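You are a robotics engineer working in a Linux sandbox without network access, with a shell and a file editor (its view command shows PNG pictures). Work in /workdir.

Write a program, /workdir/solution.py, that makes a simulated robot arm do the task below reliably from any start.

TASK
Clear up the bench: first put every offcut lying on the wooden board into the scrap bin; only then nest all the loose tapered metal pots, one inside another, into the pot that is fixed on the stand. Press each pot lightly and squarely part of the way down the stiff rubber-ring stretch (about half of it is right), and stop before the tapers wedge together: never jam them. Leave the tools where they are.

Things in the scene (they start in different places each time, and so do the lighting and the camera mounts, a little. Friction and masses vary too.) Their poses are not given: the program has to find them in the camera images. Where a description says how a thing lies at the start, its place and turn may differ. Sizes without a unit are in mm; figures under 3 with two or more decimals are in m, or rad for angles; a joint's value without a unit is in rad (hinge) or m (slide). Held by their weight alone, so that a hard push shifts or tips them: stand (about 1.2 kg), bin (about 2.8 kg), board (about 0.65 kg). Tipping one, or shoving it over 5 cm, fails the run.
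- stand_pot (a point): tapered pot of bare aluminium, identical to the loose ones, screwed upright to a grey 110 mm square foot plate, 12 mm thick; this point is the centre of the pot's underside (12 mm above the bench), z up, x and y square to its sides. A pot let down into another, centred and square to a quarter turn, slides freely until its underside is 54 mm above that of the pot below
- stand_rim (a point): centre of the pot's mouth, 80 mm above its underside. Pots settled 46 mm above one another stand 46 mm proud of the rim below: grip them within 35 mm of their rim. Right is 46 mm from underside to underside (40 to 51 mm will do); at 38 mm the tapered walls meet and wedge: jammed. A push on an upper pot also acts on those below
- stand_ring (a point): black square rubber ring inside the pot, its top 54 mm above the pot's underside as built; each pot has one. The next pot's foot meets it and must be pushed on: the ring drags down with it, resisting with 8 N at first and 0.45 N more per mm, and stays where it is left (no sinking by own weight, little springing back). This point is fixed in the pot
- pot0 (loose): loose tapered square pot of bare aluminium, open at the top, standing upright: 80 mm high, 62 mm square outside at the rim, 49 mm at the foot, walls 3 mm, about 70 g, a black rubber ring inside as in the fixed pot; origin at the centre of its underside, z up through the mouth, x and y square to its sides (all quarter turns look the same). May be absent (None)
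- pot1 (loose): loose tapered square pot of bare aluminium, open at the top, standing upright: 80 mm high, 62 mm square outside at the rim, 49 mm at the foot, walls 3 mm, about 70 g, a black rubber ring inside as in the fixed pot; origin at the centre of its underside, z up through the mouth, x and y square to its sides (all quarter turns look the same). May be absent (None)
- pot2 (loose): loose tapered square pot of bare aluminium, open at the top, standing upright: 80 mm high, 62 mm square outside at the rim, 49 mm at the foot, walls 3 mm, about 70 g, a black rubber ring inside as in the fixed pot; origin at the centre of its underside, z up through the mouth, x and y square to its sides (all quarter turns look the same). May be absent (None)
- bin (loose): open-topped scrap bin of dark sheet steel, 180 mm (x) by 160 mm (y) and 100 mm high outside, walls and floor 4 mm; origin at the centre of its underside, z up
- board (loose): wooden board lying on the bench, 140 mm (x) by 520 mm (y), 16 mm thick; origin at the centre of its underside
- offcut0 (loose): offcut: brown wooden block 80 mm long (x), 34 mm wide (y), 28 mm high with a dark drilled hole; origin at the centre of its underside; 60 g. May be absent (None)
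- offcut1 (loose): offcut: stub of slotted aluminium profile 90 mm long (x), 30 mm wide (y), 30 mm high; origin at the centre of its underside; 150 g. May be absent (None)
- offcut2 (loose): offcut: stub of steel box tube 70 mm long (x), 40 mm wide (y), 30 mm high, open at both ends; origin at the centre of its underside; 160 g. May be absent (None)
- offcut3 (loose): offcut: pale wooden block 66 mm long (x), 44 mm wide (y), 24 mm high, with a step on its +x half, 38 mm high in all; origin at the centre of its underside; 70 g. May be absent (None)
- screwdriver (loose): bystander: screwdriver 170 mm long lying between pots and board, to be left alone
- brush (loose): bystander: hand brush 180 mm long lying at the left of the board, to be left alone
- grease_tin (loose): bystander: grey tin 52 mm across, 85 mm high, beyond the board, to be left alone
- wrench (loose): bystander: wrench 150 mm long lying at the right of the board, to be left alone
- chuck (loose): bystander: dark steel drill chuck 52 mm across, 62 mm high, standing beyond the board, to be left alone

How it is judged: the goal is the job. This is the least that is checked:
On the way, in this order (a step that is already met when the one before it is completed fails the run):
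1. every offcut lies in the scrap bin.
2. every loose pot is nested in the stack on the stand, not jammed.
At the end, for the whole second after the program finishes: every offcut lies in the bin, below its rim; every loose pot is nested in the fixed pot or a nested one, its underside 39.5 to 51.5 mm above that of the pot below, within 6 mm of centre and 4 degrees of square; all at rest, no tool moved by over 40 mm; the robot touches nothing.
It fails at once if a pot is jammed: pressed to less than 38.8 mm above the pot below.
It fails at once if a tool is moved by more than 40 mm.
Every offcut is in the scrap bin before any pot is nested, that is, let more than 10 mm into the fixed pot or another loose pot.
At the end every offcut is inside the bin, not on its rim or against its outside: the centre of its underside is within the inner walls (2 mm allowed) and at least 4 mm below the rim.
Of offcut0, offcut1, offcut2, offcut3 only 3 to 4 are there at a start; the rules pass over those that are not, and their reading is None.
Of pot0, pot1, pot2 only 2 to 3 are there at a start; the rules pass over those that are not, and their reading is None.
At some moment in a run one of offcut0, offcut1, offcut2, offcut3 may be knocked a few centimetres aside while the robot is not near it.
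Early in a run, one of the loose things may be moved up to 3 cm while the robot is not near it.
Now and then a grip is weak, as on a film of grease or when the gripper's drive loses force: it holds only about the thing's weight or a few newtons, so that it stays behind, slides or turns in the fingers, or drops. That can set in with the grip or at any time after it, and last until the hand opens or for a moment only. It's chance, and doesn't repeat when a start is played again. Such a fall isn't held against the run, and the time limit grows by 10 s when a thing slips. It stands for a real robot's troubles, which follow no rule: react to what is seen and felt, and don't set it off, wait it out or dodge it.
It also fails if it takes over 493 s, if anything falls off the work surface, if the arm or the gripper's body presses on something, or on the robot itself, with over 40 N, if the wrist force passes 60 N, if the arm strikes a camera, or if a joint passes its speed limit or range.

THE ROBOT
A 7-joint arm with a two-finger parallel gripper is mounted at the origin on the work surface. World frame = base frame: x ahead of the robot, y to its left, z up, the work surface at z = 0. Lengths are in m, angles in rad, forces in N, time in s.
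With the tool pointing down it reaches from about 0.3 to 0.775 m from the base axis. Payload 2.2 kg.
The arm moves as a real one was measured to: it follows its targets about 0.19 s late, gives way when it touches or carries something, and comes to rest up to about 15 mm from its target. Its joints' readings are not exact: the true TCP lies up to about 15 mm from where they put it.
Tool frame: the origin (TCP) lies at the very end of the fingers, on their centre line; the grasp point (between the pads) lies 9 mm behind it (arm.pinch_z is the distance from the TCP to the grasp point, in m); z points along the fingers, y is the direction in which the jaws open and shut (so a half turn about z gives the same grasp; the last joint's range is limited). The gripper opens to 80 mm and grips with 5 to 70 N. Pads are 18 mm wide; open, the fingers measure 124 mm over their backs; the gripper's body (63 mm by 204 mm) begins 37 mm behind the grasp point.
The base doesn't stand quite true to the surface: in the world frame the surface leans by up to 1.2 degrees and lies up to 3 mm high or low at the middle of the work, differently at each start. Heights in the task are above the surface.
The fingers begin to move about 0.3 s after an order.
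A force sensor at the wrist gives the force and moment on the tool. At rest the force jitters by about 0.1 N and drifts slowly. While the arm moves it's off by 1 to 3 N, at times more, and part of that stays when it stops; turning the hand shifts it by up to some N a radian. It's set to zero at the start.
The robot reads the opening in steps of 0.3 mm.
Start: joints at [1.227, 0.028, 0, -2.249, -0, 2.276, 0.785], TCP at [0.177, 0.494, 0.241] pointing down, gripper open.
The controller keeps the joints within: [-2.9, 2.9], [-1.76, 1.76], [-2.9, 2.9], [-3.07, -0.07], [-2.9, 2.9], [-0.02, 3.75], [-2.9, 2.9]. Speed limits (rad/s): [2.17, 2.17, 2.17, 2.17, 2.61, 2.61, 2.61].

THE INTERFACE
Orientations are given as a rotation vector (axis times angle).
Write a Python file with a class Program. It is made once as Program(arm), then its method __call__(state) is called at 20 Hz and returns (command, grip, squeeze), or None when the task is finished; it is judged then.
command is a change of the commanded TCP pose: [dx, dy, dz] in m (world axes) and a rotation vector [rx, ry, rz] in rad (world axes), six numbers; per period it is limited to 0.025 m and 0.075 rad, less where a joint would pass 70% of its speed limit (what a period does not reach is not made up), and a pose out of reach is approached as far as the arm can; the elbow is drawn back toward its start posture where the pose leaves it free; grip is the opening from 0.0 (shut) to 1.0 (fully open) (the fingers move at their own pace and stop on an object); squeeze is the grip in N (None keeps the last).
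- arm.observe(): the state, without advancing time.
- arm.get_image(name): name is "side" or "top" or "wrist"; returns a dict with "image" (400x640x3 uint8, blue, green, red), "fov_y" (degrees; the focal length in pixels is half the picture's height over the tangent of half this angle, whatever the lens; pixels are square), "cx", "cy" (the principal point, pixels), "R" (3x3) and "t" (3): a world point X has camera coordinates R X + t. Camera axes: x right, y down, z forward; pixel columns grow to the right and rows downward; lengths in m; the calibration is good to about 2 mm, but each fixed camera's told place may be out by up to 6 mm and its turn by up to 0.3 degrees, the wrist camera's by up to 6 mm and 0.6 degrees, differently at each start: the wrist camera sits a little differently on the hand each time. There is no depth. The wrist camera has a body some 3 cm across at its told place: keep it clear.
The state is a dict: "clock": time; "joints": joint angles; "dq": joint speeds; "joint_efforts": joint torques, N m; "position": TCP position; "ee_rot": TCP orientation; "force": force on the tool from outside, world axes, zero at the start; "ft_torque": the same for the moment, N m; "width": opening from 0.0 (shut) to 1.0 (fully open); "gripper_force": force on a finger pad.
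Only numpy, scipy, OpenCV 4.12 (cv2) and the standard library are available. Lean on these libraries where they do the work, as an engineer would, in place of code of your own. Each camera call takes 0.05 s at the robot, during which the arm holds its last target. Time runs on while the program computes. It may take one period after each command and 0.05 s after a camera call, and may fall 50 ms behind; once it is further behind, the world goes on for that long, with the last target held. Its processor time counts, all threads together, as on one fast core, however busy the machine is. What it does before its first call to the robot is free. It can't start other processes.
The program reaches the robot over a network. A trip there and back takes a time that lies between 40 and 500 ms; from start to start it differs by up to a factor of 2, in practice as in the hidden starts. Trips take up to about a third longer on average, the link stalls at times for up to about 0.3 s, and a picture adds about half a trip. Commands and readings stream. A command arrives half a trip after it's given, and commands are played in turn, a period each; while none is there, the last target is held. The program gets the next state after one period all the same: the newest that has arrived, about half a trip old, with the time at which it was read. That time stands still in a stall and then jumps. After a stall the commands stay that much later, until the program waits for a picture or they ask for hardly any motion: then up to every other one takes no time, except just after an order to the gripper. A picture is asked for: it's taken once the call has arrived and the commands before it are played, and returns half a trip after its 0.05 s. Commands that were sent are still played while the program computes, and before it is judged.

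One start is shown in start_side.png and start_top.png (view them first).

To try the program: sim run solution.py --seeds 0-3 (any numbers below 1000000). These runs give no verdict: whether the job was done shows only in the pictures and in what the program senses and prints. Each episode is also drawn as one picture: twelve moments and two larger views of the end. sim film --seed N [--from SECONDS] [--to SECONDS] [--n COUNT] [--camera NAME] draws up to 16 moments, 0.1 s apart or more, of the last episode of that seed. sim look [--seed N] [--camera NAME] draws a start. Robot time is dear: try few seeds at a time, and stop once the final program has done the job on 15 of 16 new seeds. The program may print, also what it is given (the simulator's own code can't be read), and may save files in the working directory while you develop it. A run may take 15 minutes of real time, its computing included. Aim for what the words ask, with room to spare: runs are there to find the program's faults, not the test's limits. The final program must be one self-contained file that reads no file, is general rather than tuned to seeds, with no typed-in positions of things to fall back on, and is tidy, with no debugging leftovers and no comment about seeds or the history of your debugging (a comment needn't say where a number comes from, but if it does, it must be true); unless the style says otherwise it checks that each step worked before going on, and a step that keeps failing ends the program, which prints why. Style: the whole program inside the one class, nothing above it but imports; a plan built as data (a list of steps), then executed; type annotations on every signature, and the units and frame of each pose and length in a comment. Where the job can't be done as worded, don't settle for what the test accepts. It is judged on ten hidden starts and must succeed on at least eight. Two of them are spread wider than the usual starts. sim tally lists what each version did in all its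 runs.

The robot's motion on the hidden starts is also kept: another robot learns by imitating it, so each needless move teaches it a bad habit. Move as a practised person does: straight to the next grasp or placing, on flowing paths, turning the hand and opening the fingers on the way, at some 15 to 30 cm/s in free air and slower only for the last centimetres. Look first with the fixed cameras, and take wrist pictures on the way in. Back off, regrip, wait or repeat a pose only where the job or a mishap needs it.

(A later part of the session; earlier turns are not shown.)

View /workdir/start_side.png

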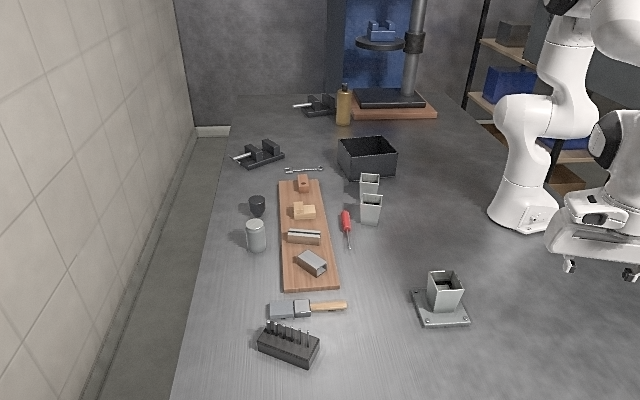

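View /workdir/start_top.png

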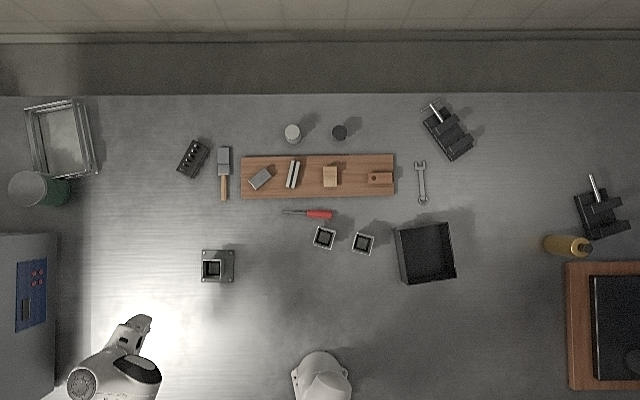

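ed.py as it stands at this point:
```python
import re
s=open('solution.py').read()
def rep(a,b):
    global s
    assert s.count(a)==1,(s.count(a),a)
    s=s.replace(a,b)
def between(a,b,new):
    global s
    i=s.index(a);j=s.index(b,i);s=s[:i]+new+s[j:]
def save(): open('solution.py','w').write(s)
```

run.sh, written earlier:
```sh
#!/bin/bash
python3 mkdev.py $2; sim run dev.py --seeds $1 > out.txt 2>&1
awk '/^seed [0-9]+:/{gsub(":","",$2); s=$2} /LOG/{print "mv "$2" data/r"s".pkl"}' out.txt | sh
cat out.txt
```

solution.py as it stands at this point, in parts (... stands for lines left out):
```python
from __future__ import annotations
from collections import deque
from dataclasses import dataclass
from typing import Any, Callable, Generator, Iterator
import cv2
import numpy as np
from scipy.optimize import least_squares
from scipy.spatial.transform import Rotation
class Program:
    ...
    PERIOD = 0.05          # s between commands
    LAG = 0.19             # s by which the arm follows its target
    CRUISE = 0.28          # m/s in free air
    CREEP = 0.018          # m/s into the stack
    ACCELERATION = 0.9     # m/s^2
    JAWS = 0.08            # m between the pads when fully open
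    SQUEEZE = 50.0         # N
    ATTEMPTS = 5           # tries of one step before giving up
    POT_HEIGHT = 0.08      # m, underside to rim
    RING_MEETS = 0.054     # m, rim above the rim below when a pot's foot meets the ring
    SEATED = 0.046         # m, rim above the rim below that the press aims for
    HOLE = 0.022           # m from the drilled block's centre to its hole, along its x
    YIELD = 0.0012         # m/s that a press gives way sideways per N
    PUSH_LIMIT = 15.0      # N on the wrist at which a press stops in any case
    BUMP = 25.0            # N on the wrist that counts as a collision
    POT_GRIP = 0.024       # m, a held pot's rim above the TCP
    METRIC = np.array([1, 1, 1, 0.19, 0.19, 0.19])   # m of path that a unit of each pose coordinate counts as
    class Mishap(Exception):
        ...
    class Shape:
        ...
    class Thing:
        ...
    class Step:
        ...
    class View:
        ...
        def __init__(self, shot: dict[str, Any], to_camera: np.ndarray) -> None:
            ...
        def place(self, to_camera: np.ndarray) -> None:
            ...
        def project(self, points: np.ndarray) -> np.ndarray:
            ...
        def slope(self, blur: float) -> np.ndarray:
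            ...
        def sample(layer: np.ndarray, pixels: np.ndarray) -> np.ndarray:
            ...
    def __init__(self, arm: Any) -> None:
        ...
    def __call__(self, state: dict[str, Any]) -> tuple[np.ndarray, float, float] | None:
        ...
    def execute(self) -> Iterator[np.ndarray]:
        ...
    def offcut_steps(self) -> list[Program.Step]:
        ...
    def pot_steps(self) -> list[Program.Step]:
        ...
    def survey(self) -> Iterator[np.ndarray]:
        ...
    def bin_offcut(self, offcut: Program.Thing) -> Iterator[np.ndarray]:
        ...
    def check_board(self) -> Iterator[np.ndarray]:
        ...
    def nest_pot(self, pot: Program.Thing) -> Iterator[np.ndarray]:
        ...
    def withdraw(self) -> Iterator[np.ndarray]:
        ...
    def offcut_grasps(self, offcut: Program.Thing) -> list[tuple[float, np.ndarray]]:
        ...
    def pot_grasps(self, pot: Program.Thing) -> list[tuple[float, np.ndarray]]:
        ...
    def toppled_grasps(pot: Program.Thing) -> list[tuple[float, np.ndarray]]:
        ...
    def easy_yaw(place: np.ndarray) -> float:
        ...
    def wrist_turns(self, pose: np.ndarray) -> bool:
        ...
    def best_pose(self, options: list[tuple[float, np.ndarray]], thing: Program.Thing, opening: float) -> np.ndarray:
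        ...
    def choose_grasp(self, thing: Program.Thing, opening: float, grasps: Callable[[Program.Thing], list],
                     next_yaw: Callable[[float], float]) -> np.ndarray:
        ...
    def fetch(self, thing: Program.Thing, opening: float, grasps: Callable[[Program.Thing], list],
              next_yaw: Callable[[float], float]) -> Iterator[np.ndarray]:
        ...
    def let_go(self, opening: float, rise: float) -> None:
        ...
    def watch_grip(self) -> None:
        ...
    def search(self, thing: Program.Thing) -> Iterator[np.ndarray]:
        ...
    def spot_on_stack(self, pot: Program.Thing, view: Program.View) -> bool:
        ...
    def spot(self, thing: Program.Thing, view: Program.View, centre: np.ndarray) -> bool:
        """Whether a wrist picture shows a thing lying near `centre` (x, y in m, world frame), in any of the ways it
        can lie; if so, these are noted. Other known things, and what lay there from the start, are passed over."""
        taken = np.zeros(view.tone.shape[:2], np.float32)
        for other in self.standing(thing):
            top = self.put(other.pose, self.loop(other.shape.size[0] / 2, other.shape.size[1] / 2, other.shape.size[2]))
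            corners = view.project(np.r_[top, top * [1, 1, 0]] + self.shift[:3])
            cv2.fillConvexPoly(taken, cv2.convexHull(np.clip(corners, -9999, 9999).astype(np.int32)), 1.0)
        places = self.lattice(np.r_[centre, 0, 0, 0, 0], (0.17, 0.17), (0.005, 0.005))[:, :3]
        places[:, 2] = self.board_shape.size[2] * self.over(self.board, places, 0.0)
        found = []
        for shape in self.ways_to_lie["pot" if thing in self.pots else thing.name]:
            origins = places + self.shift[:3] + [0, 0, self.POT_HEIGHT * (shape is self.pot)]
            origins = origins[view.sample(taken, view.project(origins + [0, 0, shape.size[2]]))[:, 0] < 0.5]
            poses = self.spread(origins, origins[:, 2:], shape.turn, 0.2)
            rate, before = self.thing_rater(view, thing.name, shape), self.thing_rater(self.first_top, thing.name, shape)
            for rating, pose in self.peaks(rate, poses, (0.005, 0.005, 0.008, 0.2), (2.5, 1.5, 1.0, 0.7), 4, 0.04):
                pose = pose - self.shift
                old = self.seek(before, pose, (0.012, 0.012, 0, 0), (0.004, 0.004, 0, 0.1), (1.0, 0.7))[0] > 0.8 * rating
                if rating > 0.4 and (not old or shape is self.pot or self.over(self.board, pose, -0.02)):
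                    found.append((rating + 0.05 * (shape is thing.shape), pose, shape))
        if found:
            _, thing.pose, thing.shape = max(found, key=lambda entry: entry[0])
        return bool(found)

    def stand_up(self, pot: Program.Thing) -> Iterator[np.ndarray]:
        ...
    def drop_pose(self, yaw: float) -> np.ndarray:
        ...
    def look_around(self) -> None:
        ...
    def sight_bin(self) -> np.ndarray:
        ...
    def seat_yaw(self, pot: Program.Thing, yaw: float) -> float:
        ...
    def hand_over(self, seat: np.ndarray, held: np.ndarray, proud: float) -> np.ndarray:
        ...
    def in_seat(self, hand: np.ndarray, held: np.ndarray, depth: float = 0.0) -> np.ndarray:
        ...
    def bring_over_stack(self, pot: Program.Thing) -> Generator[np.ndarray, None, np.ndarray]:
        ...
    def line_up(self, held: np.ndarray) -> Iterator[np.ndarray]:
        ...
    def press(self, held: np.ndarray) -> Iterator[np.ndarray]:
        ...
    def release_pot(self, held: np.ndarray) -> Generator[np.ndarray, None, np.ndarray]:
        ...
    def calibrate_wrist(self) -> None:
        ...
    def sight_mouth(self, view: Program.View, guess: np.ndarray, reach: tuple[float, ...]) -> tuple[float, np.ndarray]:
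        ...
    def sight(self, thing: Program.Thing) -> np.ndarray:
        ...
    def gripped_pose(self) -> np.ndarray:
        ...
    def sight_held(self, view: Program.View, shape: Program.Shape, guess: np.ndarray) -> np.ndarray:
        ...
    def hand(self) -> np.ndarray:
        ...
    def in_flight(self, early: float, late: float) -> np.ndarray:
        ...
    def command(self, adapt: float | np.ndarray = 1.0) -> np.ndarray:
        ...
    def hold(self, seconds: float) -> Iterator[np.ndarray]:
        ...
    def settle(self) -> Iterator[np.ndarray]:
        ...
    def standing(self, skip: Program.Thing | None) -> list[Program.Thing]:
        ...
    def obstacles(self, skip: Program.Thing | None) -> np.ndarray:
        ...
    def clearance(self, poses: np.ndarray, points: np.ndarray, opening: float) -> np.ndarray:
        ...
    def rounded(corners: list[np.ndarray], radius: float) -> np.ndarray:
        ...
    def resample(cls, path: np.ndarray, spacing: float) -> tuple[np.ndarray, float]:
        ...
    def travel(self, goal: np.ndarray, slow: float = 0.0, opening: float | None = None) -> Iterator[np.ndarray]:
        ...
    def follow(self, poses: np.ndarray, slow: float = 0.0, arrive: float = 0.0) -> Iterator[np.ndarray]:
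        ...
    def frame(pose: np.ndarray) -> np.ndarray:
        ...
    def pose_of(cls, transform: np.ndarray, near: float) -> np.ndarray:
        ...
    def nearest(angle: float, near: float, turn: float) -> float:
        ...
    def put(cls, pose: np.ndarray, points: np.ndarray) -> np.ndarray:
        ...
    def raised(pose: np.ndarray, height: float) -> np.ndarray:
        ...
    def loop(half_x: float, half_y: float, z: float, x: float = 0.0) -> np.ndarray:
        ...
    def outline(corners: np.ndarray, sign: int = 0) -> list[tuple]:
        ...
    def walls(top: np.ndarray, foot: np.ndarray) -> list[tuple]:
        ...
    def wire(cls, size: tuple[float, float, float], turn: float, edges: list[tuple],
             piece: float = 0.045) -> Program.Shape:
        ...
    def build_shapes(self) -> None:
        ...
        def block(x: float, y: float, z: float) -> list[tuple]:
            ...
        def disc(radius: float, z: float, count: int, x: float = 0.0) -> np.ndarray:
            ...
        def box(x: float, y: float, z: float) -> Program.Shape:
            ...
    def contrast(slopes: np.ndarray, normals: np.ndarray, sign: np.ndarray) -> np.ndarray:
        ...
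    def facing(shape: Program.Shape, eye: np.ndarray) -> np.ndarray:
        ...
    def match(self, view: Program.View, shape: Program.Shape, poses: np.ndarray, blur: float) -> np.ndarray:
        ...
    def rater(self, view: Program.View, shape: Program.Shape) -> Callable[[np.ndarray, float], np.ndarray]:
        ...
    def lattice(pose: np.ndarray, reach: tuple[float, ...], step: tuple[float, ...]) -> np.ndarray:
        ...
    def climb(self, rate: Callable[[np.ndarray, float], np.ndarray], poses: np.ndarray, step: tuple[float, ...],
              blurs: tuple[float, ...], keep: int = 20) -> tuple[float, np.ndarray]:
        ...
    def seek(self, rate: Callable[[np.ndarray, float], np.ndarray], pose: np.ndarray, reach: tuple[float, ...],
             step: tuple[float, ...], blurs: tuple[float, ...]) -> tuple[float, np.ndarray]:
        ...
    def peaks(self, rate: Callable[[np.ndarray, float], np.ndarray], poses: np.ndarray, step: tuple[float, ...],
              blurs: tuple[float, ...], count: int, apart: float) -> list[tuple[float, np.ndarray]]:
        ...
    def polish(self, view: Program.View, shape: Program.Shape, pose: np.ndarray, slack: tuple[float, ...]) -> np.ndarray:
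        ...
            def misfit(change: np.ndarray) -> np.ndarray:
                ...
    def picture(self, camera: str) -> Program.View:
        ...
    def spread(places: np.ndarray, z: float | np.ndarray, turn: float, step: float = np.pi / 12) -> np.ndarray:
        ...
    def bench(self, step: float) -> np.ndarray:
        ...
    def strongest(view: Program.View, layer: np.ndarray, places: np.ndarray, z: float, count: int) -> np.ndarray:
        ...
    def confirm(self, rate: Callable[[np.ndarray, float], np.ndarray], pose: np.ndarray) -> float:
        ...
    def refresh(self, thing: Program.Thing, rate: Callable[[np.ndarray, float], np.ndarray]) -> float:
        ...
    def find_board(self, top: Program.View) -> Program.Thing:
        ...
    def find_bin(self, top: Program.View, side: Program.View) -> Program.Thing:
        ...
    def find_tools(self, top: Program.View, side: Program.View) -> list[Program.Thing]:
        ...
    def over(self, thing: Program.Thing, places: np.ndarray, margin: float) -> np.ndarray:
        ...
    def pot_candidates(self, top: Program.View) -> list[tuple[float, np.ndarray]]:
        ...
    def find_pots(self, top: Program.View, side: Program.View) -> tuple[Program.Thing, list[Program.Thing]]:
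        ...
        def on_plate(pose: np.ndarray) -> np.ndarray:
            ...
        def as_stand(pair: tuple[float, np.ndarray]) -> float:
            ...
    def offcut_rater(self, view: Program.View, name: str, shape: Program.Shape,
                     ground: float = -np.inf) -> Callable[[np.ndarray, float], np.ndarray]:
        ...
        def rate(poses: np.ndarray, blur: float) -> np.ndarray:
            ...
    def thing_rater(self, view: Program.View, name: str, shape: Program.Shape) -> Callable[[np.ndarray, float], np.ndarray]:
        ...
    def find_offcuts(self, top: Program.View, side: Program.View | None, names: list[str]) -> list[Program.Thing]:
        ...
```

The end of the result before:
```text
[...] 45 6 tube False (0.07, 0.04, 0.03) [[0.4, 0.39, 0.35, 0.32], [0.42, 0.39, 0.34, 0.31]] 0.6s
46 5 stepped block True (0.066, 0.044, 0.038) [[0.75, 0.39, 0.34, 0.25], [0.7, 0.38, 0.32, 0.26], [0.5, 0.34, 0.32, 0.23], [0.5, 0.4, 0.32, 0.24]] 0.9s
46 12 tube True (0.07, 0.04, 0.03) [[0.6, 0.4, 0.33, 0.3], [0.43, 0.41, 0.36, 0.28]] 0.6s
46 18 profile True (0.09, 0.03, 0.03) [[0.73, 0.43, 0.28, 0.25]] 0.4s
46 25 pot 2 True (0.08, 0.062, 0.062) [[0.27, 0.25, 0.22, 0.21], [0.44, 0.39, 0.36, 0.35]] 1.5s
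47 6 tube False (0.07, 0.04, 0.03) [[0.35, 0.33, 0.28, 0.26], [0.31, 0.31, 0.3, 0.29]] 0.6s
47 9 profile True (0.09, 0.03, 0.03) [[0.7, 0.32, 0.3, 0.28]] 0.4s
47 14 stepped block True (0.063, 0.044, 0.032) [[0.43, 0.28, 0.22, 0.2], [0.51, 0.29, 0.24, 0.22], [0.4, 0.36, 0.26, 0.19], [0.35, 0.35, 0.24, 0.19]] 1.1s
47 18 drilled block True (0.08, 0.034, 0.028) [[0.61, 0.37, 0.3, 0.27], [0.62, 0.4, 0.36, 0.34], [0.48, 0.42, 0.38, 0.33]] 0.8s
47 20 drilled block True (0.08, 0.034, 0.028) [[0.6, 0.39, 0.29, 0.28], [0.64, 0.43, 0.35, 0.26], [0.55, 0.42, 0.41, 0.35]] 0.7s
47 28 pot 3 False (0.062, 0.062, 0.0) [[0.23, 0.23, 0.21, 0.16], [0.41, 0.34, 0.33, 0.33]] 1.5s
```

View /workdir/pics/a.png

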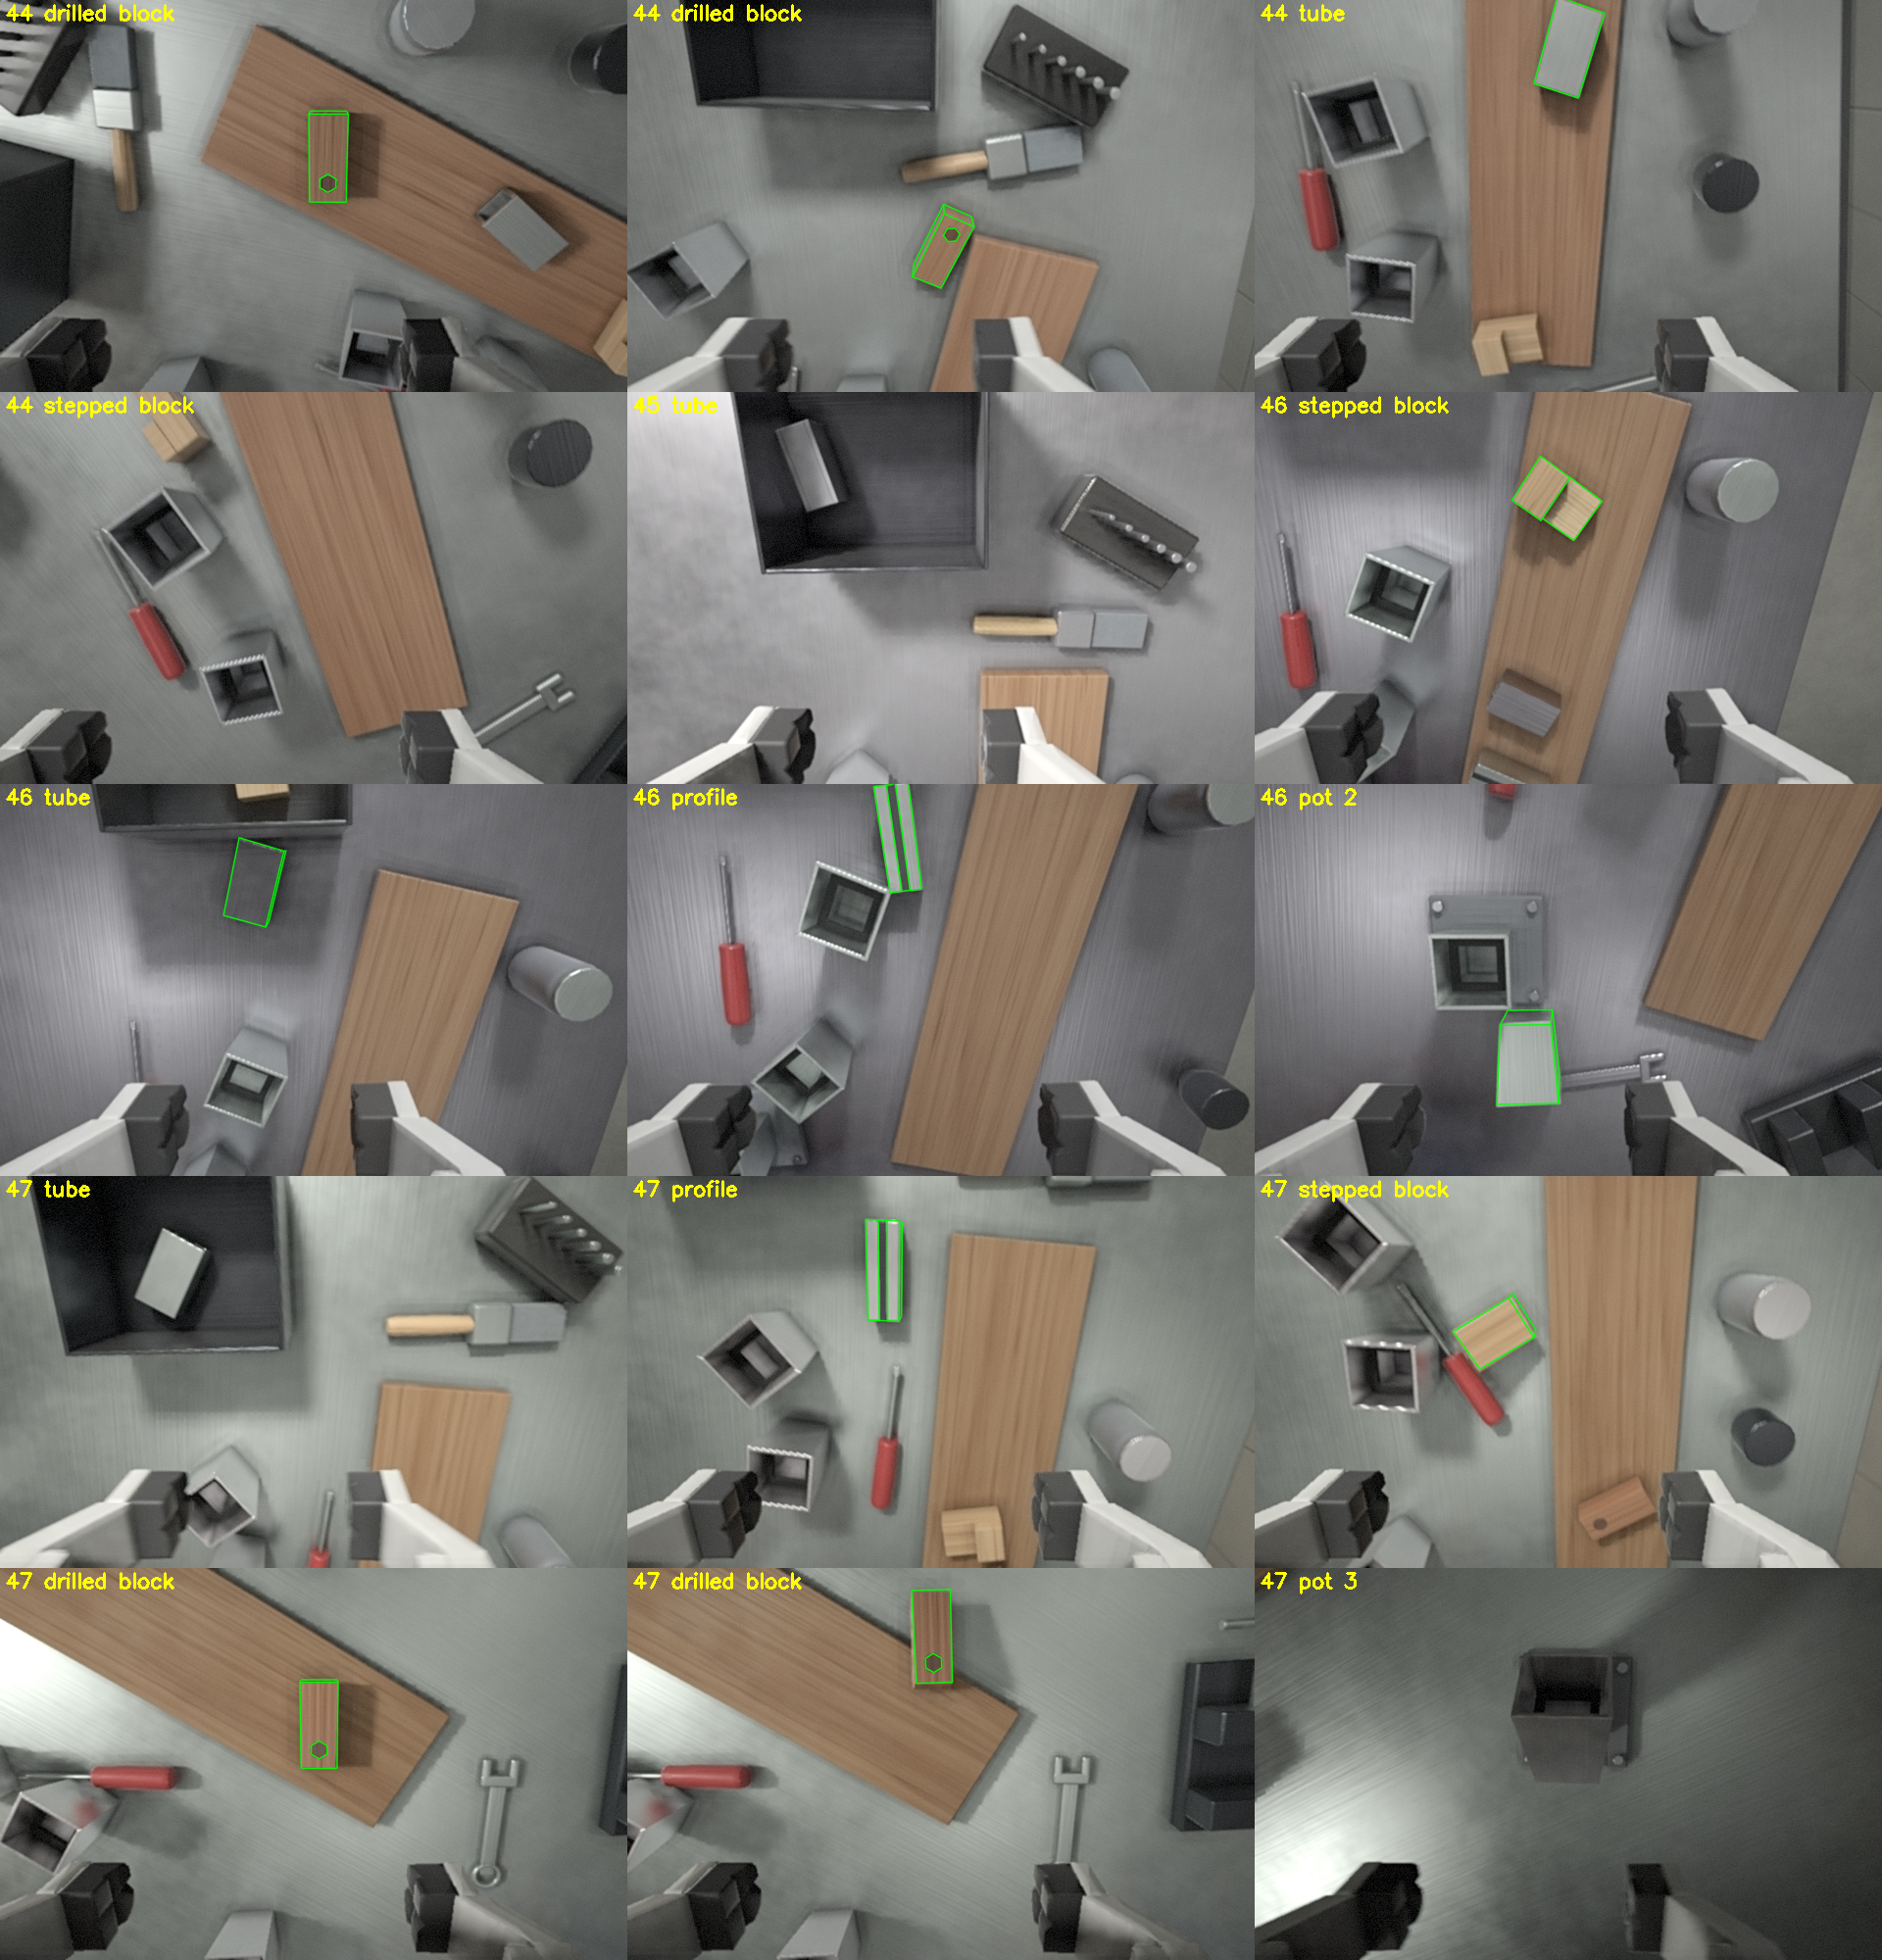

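```bash
cd /workdir && python3 - <<'E'
from ed import *
rep("if rating > 0.4 and (not old","if rating > 0.43 and (not old")
save()
E
sed -i 's/^WHICH.*/WHICH, OFF_T, POT_T = (True,), (6, 32), (14, 30)/' drop.py; ./run.sh 44-47 drop.py | grep -v -e "done: bin" -e "] held"
```

```text
seed 44: ran (70.35 s, 7.03 s of it while the program computed)
  peaks (forces smoothed over 0.04 s; joint_speed as a share of its limit): {'wrist_N': 3.46, 'joint_speed': 0.64}
    Found 3 loose pots and the tube, drilled block, stepped block.
      2.1 s  done: survey the bench
        [5.5] sight drilled block [  4.  -11.4   3.6   7.5   0.7  -9. ]
        [15.2] sight tube [ -4.2  -3.8   4.6 -16.1 -38.7  -4.1]
        [24.5] sight stepped block [-4.4 -1.4 -0.7 -2.8 -9.   4.9]
     31.2 s  done: check that the board is clear
        [34.9] mouth 0.40 [  2.7   6.8  -2.   74.7 -22.3  10.1]
        [34.9] mouth 0.40 [  2.7   6.8  -2.   74.7 -22.3  10.1]
        [37.6] DROP pot 1 28 [ 0.479 -0.265  0.154]
        [39.5] mouth 0.62 [ -8.5  -5.2   5.2 -20.5  -8.2  -2.9]
     39.5 s  nest pot 1: it slipped out of the fingers
        [40.3] search pot 1 [ 0.482 -0.306  0.08   1.254]
        [42.4] mouth 0.17 [ -7.6  10.6  -8.3 -52.3   0.8   1.6]
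        [44.8] mouth 0.00 [ -11.6  -11.6  -17.3 -230.     0.     0. ]
        [47.8] mouth 0.25 [ -5.7   7.9 -17.4  -2.7   0.5   0.6]
        [47.8]   -> False [ 0.505 -0.302  0.006  0.75 ] (0.08, 0.062, 0.062)
     50.9 s  nest pot 1: it is not where it was
        [51.9] search pot 1 [ 0.505 -0.302  0.006  0.75 ]
        [53.8] mouth 0.12 [ 10.3  10.6 -18.3 121.   -0.8   0.3]
        [53.8]   -> False [ 0.503 -0.303 -0.006  0.825] (0.08, 0.062, 0.062)
     56.4 s  nest pot 1: it is not where it was
        [57.4] search pot 1 [ 0.503 -0.303 -0.006  0.825]
        [59.2] mouth 0.11 [  7.6  13.9 -15.8 117.9  -0.9  -0.4]
        [59.2]   -> False [ 0.503 -0.303 -0.007  0.825] (0.08, 0.062, 0.062)
     61.8 s  nest pot 1: it is not where it was
        [62.8] search pot 1 [ 0.503 -0.303 -0.007  0.825]
        [64.7] mouth 0.07 [  1.4   7.3 -19.9 120.5   1.3   0.8]
        [64.7]   -> False [ 0.503 -0.304 -0.007  0.825] (0.08, 0.062, 0.062)
     67.2 s  nest pot 1: it is not where it was
    Giving up: 'nest pot 1' failed 5 times, last because it is not where it was.
    END 67.2
seed 45: ran (72.53 s, 2.33 s of it while the program computed)
  peaks (forces smoothed over 0.04 s; joint_speed as a share of its limit): {'wrist_N': 33.52, 'joint_speed': 0.73}
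    Found 3 loose pots and the drilled block, profile, tube, stepped block.
      1.9 s  done: survey the bench
        [5.3] sight tube [ 3.9 -3.5  7.9 -6.4 -7.5 -1.4]
        [14.0] sight drilled block [ -2.4  -2.1  -0.8  -3.1 -19.9   2.3]
        [22.5] sight stepped block [ -2.9   0.3   0.8 -29.9 -21.5  -2.3]
        [32.0] sight profile [ -1.1  -2.8  -3.   14.6 -65.   -6.3]
     38.2 s  done: check that the board is clear
        [41.8] mouth 0.50 [  0.2   5.7   2.3 -61.7  -0.6  -3.4]
        [44.3] DROP pot 1 29 [ 0.433 -0.254  0.186]
        [45.9] mouth 0.68 [-3.1 -1.9  0.2 -4.   0.   0. ]
     45.9 s  nest pot 1: it slipped out of the fingers
        [46.7] search pot 1 [ 0.449 -0.277  0.08   0.33 ]
        [48.2] mouth 0.29 [ 10.3  -2.  -11.   -6.4  -0.   -0.2]
        [48.2]   -> False [ 0.362 -0.165 -0.005  2.825] (0.08, 0.062, 0.062)
     53.3 s  nest pot 1: it slipped out of the fingers
     57.4 s  nest pot 1: it slipped out of the fingers
     61.6 s  nest pot 1: it slipped out of the fingers
        [69.5] mouth 0.12 [  8.6 -23.5  -9.6 -63.   -0.5  -2.2]
        [69.5] mouth 0.18 [ 24.  -33.5  -5.2 659.6   0.9   2.3]
     69.5 s  nest pot 1: it is not where it was
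    Giving up: 'nest pot 1' failed 5 times, last because it is not where it was.
    END 69.5
seed 46: ran (92.02 s, 3.18 s of it while the program computed)
  peaks (forces smoothed over 0.04 s; joint_speed as a share of its limit): {'wrist_N': 42.42, 'joint_speed': 0.7}
    Found 2 loose pots and the profile, tube, stepped block.
      2.2 s  done: survey the bench
        [6.1] sight stepped block [    4.2    -8.8     6.6 -3154.4   -36.2    -5.5]
        [15.3] sight tube [ -3.8   0.7   1.4 -10.3 -12.9   0.9]
        [24.0] sight profile [-0.  -0.6  0.   1.4 -8.2 -8. ]
     30.0 s  done: check that the board is clear
        [33.1] mouth 0.58 [  0.7   1.5  -1.9  54.9 -25.9  17. ]
        [35.0] DROP pot 2 17 [ 0.471 -0.207  0.114]
        [36.9] mouth 0.70 [-5.2 -0.   0.9 25.  -4.4  4.3]
     36.9 s  nest pot 2: it slipped out of the fingers
        [39.8] mouth 0.09 [-18.5   4.1  16.4 105.2  -0.4  -0.6]
        [39.8] mouth 0.13 [ -22.6   57.     1.8 -808.7   -0.7   -3. ]
     39.8 s  nest pot 2: it is not where it was
        [40.8] search pot 2 [ 0.471 -0.196  0.08   0.775]
        [42.6] mouth 0.06 [  8.8  14.1 -17.3  -3.9   0.8  -0.4]
        [42.6]   -> False [ 0.526 -0.201 -0.004  0.65 ] (0.08, 0.062, 0.062)
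        [51.7] mouth 0.58 [  9.    3.8  -1.9 -66.  -15.6  -3.2]
        [57.2] gate after 1.7 [1.4 0.4 7.5]
        [61.0] press 3.9s entry [0.4 0.7] ring +0.7 end [ 0.6 -2.4 47.9] F rad,tan,z [-2.3  1.  13.1] peak [-2.3  1.2 13.8]
    pot 2 stands 45.9 mm above the pot below.
     61.8 s  done: nest pot 2
        [64.3] mouth 0.57 [  2.1   2.   -2.5  25.7 -15.1 -11.3]
        [66.4] DROP pot 1 23 [ 0.499 -0.09   0.174]
     68.5 s  nest pot 1: it slipped out of the fingers
        [69.3] search pot 1 [ 0.472 -0.14   0.08   1.205]
        [71.3] mouth 0.01 [  11.6   10.9  -17.3 -230.     0.     0. ]
        [71.3]   -> False [ 0.484 -0.264  0.007  4.375] (0.08, 0.062, 0.062)
     76.4 s  nest pot 1: the hand ran into something
     80.7 s  nest pot 1: the hand ran into something
     84.9 s  nest pot 1: the hand ran into something
     89.0 s  nest pot 1: the hand ran into something
    Giving up: 'nest pot 1' failed 5 times, last because the hand ran into something.
    END 89.0
seed 47: stopped at 178.02 s: the arm or the gripper's body pressed on something with over 40 N (178.02 s, 20.64 s of it while the program computed)
  peaks (forces smoothed over 0.04 s; joint_speed as a share of its limit): {'wrist_N': 14.35, 'joint_speed': 0.75}
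    Found 3 loose pots and the profile, drilled block, tube, stepped block.
      2.5 s  done: survey the bench
        [6.1] sight tube [  8.8 -14.3   2.3 -10.8  -5.5 -19.3]
      9.1 s  bin the tube: it slipped out of the fingers
        [11.9] sight tube [  6.5   5.8   0.1  10.2 -11.5 -28.1]
        [20.9] sight profile [  -4.3   -3.1   -1.4   -5.8 -100.1   -2. ]
        [29.3] sight stepped block [ -0.9  -1.6   5.9   5.  -12.4 -20.2]
        [38.7] sight drilled block [-2.   0.1 -1.4 -6.5  3.7 -2.6]
     45.1 s  done: check that the board is clear
        [48.9] mouth 0.47 [-1.   4.  -3.5 41.8 -6.1 -2. ]
        [51.2] DROP pot 3 27 [ 0.351 -0.293  0.17 ]
        [52.9] mouth 0.65 [-4.7  1.   3.9 -4.3 -0.7 -0.5]
     52.9 s  nest pot 3: it slipped out of the fingers
        [53.9] search pot 3 [ 0.335 -0.309  0.08   0.632]
        [55.7] mouth 0.32 [ 10.3  -8.3  -5.5 -12.1   0.8  -1.1]
        [55.7]   -> False [ 0.342 -0.162 -0.007  1.65 ] (0.08, 0.062, 0.062)
     59.1 s  nest pot 3: it is not where it was
        [60.2] search pot 3 [ 0.342 -0.162 -0.007  1.65 ]
        [62.1] mouth 0.14 [  6.1   6.4 -21.4  -0.8  -0.3  -0.1]
        [62.1]   -> False [ 0.348 -0.159 -0.005  1.675] (0.08, 0.062, 0.062)
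     68.0 s  nest pot 3: it slipped out of the fingers
     73.1 s  nest pot 3: it slipped out of the fingers
        [82.2] mouth 0.51 [ -2.4  14.2  -2.8  -5.9 -11.8  23.8]
        [87.7] gate after 1.6 [0.9 1.4 6. ]
        [91.5] press 3.8s entry [ 0.8 -0.7] ring +2.2 end [ 1.7  2.2 49.5] F rad,tan,z [-3.3  1.2 13.7] peak [-3.1  1.  14.4]
    pot 3 stands 45.9 mm above the pot below.
     92.4 s  done: nest pot 3
        [95.5] mouth 0.51 [  1.1   6.4  -2.6   7.3 -14.8  -3.7]
        [97.5] DROP pot 1 17 [0.441 0.016 0.104]
     99.0 s  nest pot 1: it slipped out of the fingers
        [99.9] search pot 1 [ 0.429 -0.024  0.08  -0.058]
        [102.3] mouth 0.00 [   3.8    6.8   -5.3 -230.     0.     0. ]
        [102.3]   -> False [ 0.463 -0.017  0.075  1.45 ] (0.062, 0.062, 0.0)
        [105.0] mouth 0.50 [  2.2   6.2   5.4  14.6  -4.7 -12.6]
        [111.1] gate after 1.6 [0.6 0.3 4.1]
        [115.1] press 4.0s entry [-0.6  0.8] ring +0.0 end [ 1.8 -1.6 47.5] F rad,tan,z [-3.  -0.8 12.4] peak [-3.  -0.5 13. ]
    pot 1 stands 45.6 mm above the pot below.
    115.9 s  done: nest pot 1
        [119.6] mouth 0.57 [  2.    0.3  -1.4 -43.9   9.8 -18.4]
        [121.9] DROP pot 2 25 [0.41  0.052 0.173]
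    123.4 s  nest pot 2: it slipped out of the fingers
        [124.3] search pot 2 [ 0.397 -0.001  0.08   0.741]
        [126.7] mouth 0.00 [ -10.5    2.2  -12.  -220.     0.     0. ]
        [129.3] mouth 0.00 [  4.5   9.   12.  -80.    0.    0. ]
        [133.1] mouth 0.05 [   6.6    2.4  -15.5 -169.5    0.2    0.1]
        [136.7] mouth 0.00 [ -3.8   5.2  -7.5 -20.    0.    0. ]
        [140.0] mouth 0.00 [  10.1    4.1   -4.5 -230.     0.     0. ]
        [140.0]   -> True [ 0.397 -0.001  0.08   0.741] (0.062, 0.062, 0.0)
    140.0 s  nest pot 2: it is not to be found
        [141.7] search pot 2 [ 0.397 -0.001  0.08   0.741]
        [143.5] mouth 0.00 [   9.    3.   -6. -100.    0.    0.]
        [146.3] mouth 0.00 [ -7.5  -3.4   0.7 -80.    0.    0. ]
        [149.5] mouth 0.05 [ 12.6   9.4 -14.  -92.7   0.    0.1]
        [152.3] mouth 0.00 [ -9.  -6. -12.   0.   0.   0.]
        [155.4] mouth 0.00 [   5.2    6.8   -6.  -230.     0.     0. ]
        [155.4]   -> True [ 0.397 -0.001  0.08   0.741] (0.062, 0.062, 0.0)
    155.4 s  nest pot 2: it is not to be found
        [157.1] search pot 2 [ 0.397 -0.001  0.08   0.741]
        [159.0] mouth 0.00 [  -0.8    0.    -3.  -200.     0.     0. ]
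        [161.8] mouth 0.00 [ -3.7   9.   13.5 -80.    0.    0. ]
        [164.9] mouth 0.05 [ 10.7  -1.8 -15.4 118.9  -0.1  -0. ]
        [167.8] mouth 0.00 [  0.7   8.3 -12.  -20.    0.    0. ]
        [167.8]   -> False [ 0.052 -0.089  0.002  2.75 ] (0.08, 0.062, 0.062)
    171.6 s  nest pot 2: it is not where it was
        [172.7] search pot 2 [ 0.052 -0.089  0.002  2.75 ]
        [174.6] mouth 0.09 [ -9.6   3.6 -19.4 -31.1  -0.5   0.9]
        [174.6]   -> False [0.174 0.058 0.077 1.225] (0.062, 0.062, 0.0)
4 run
```

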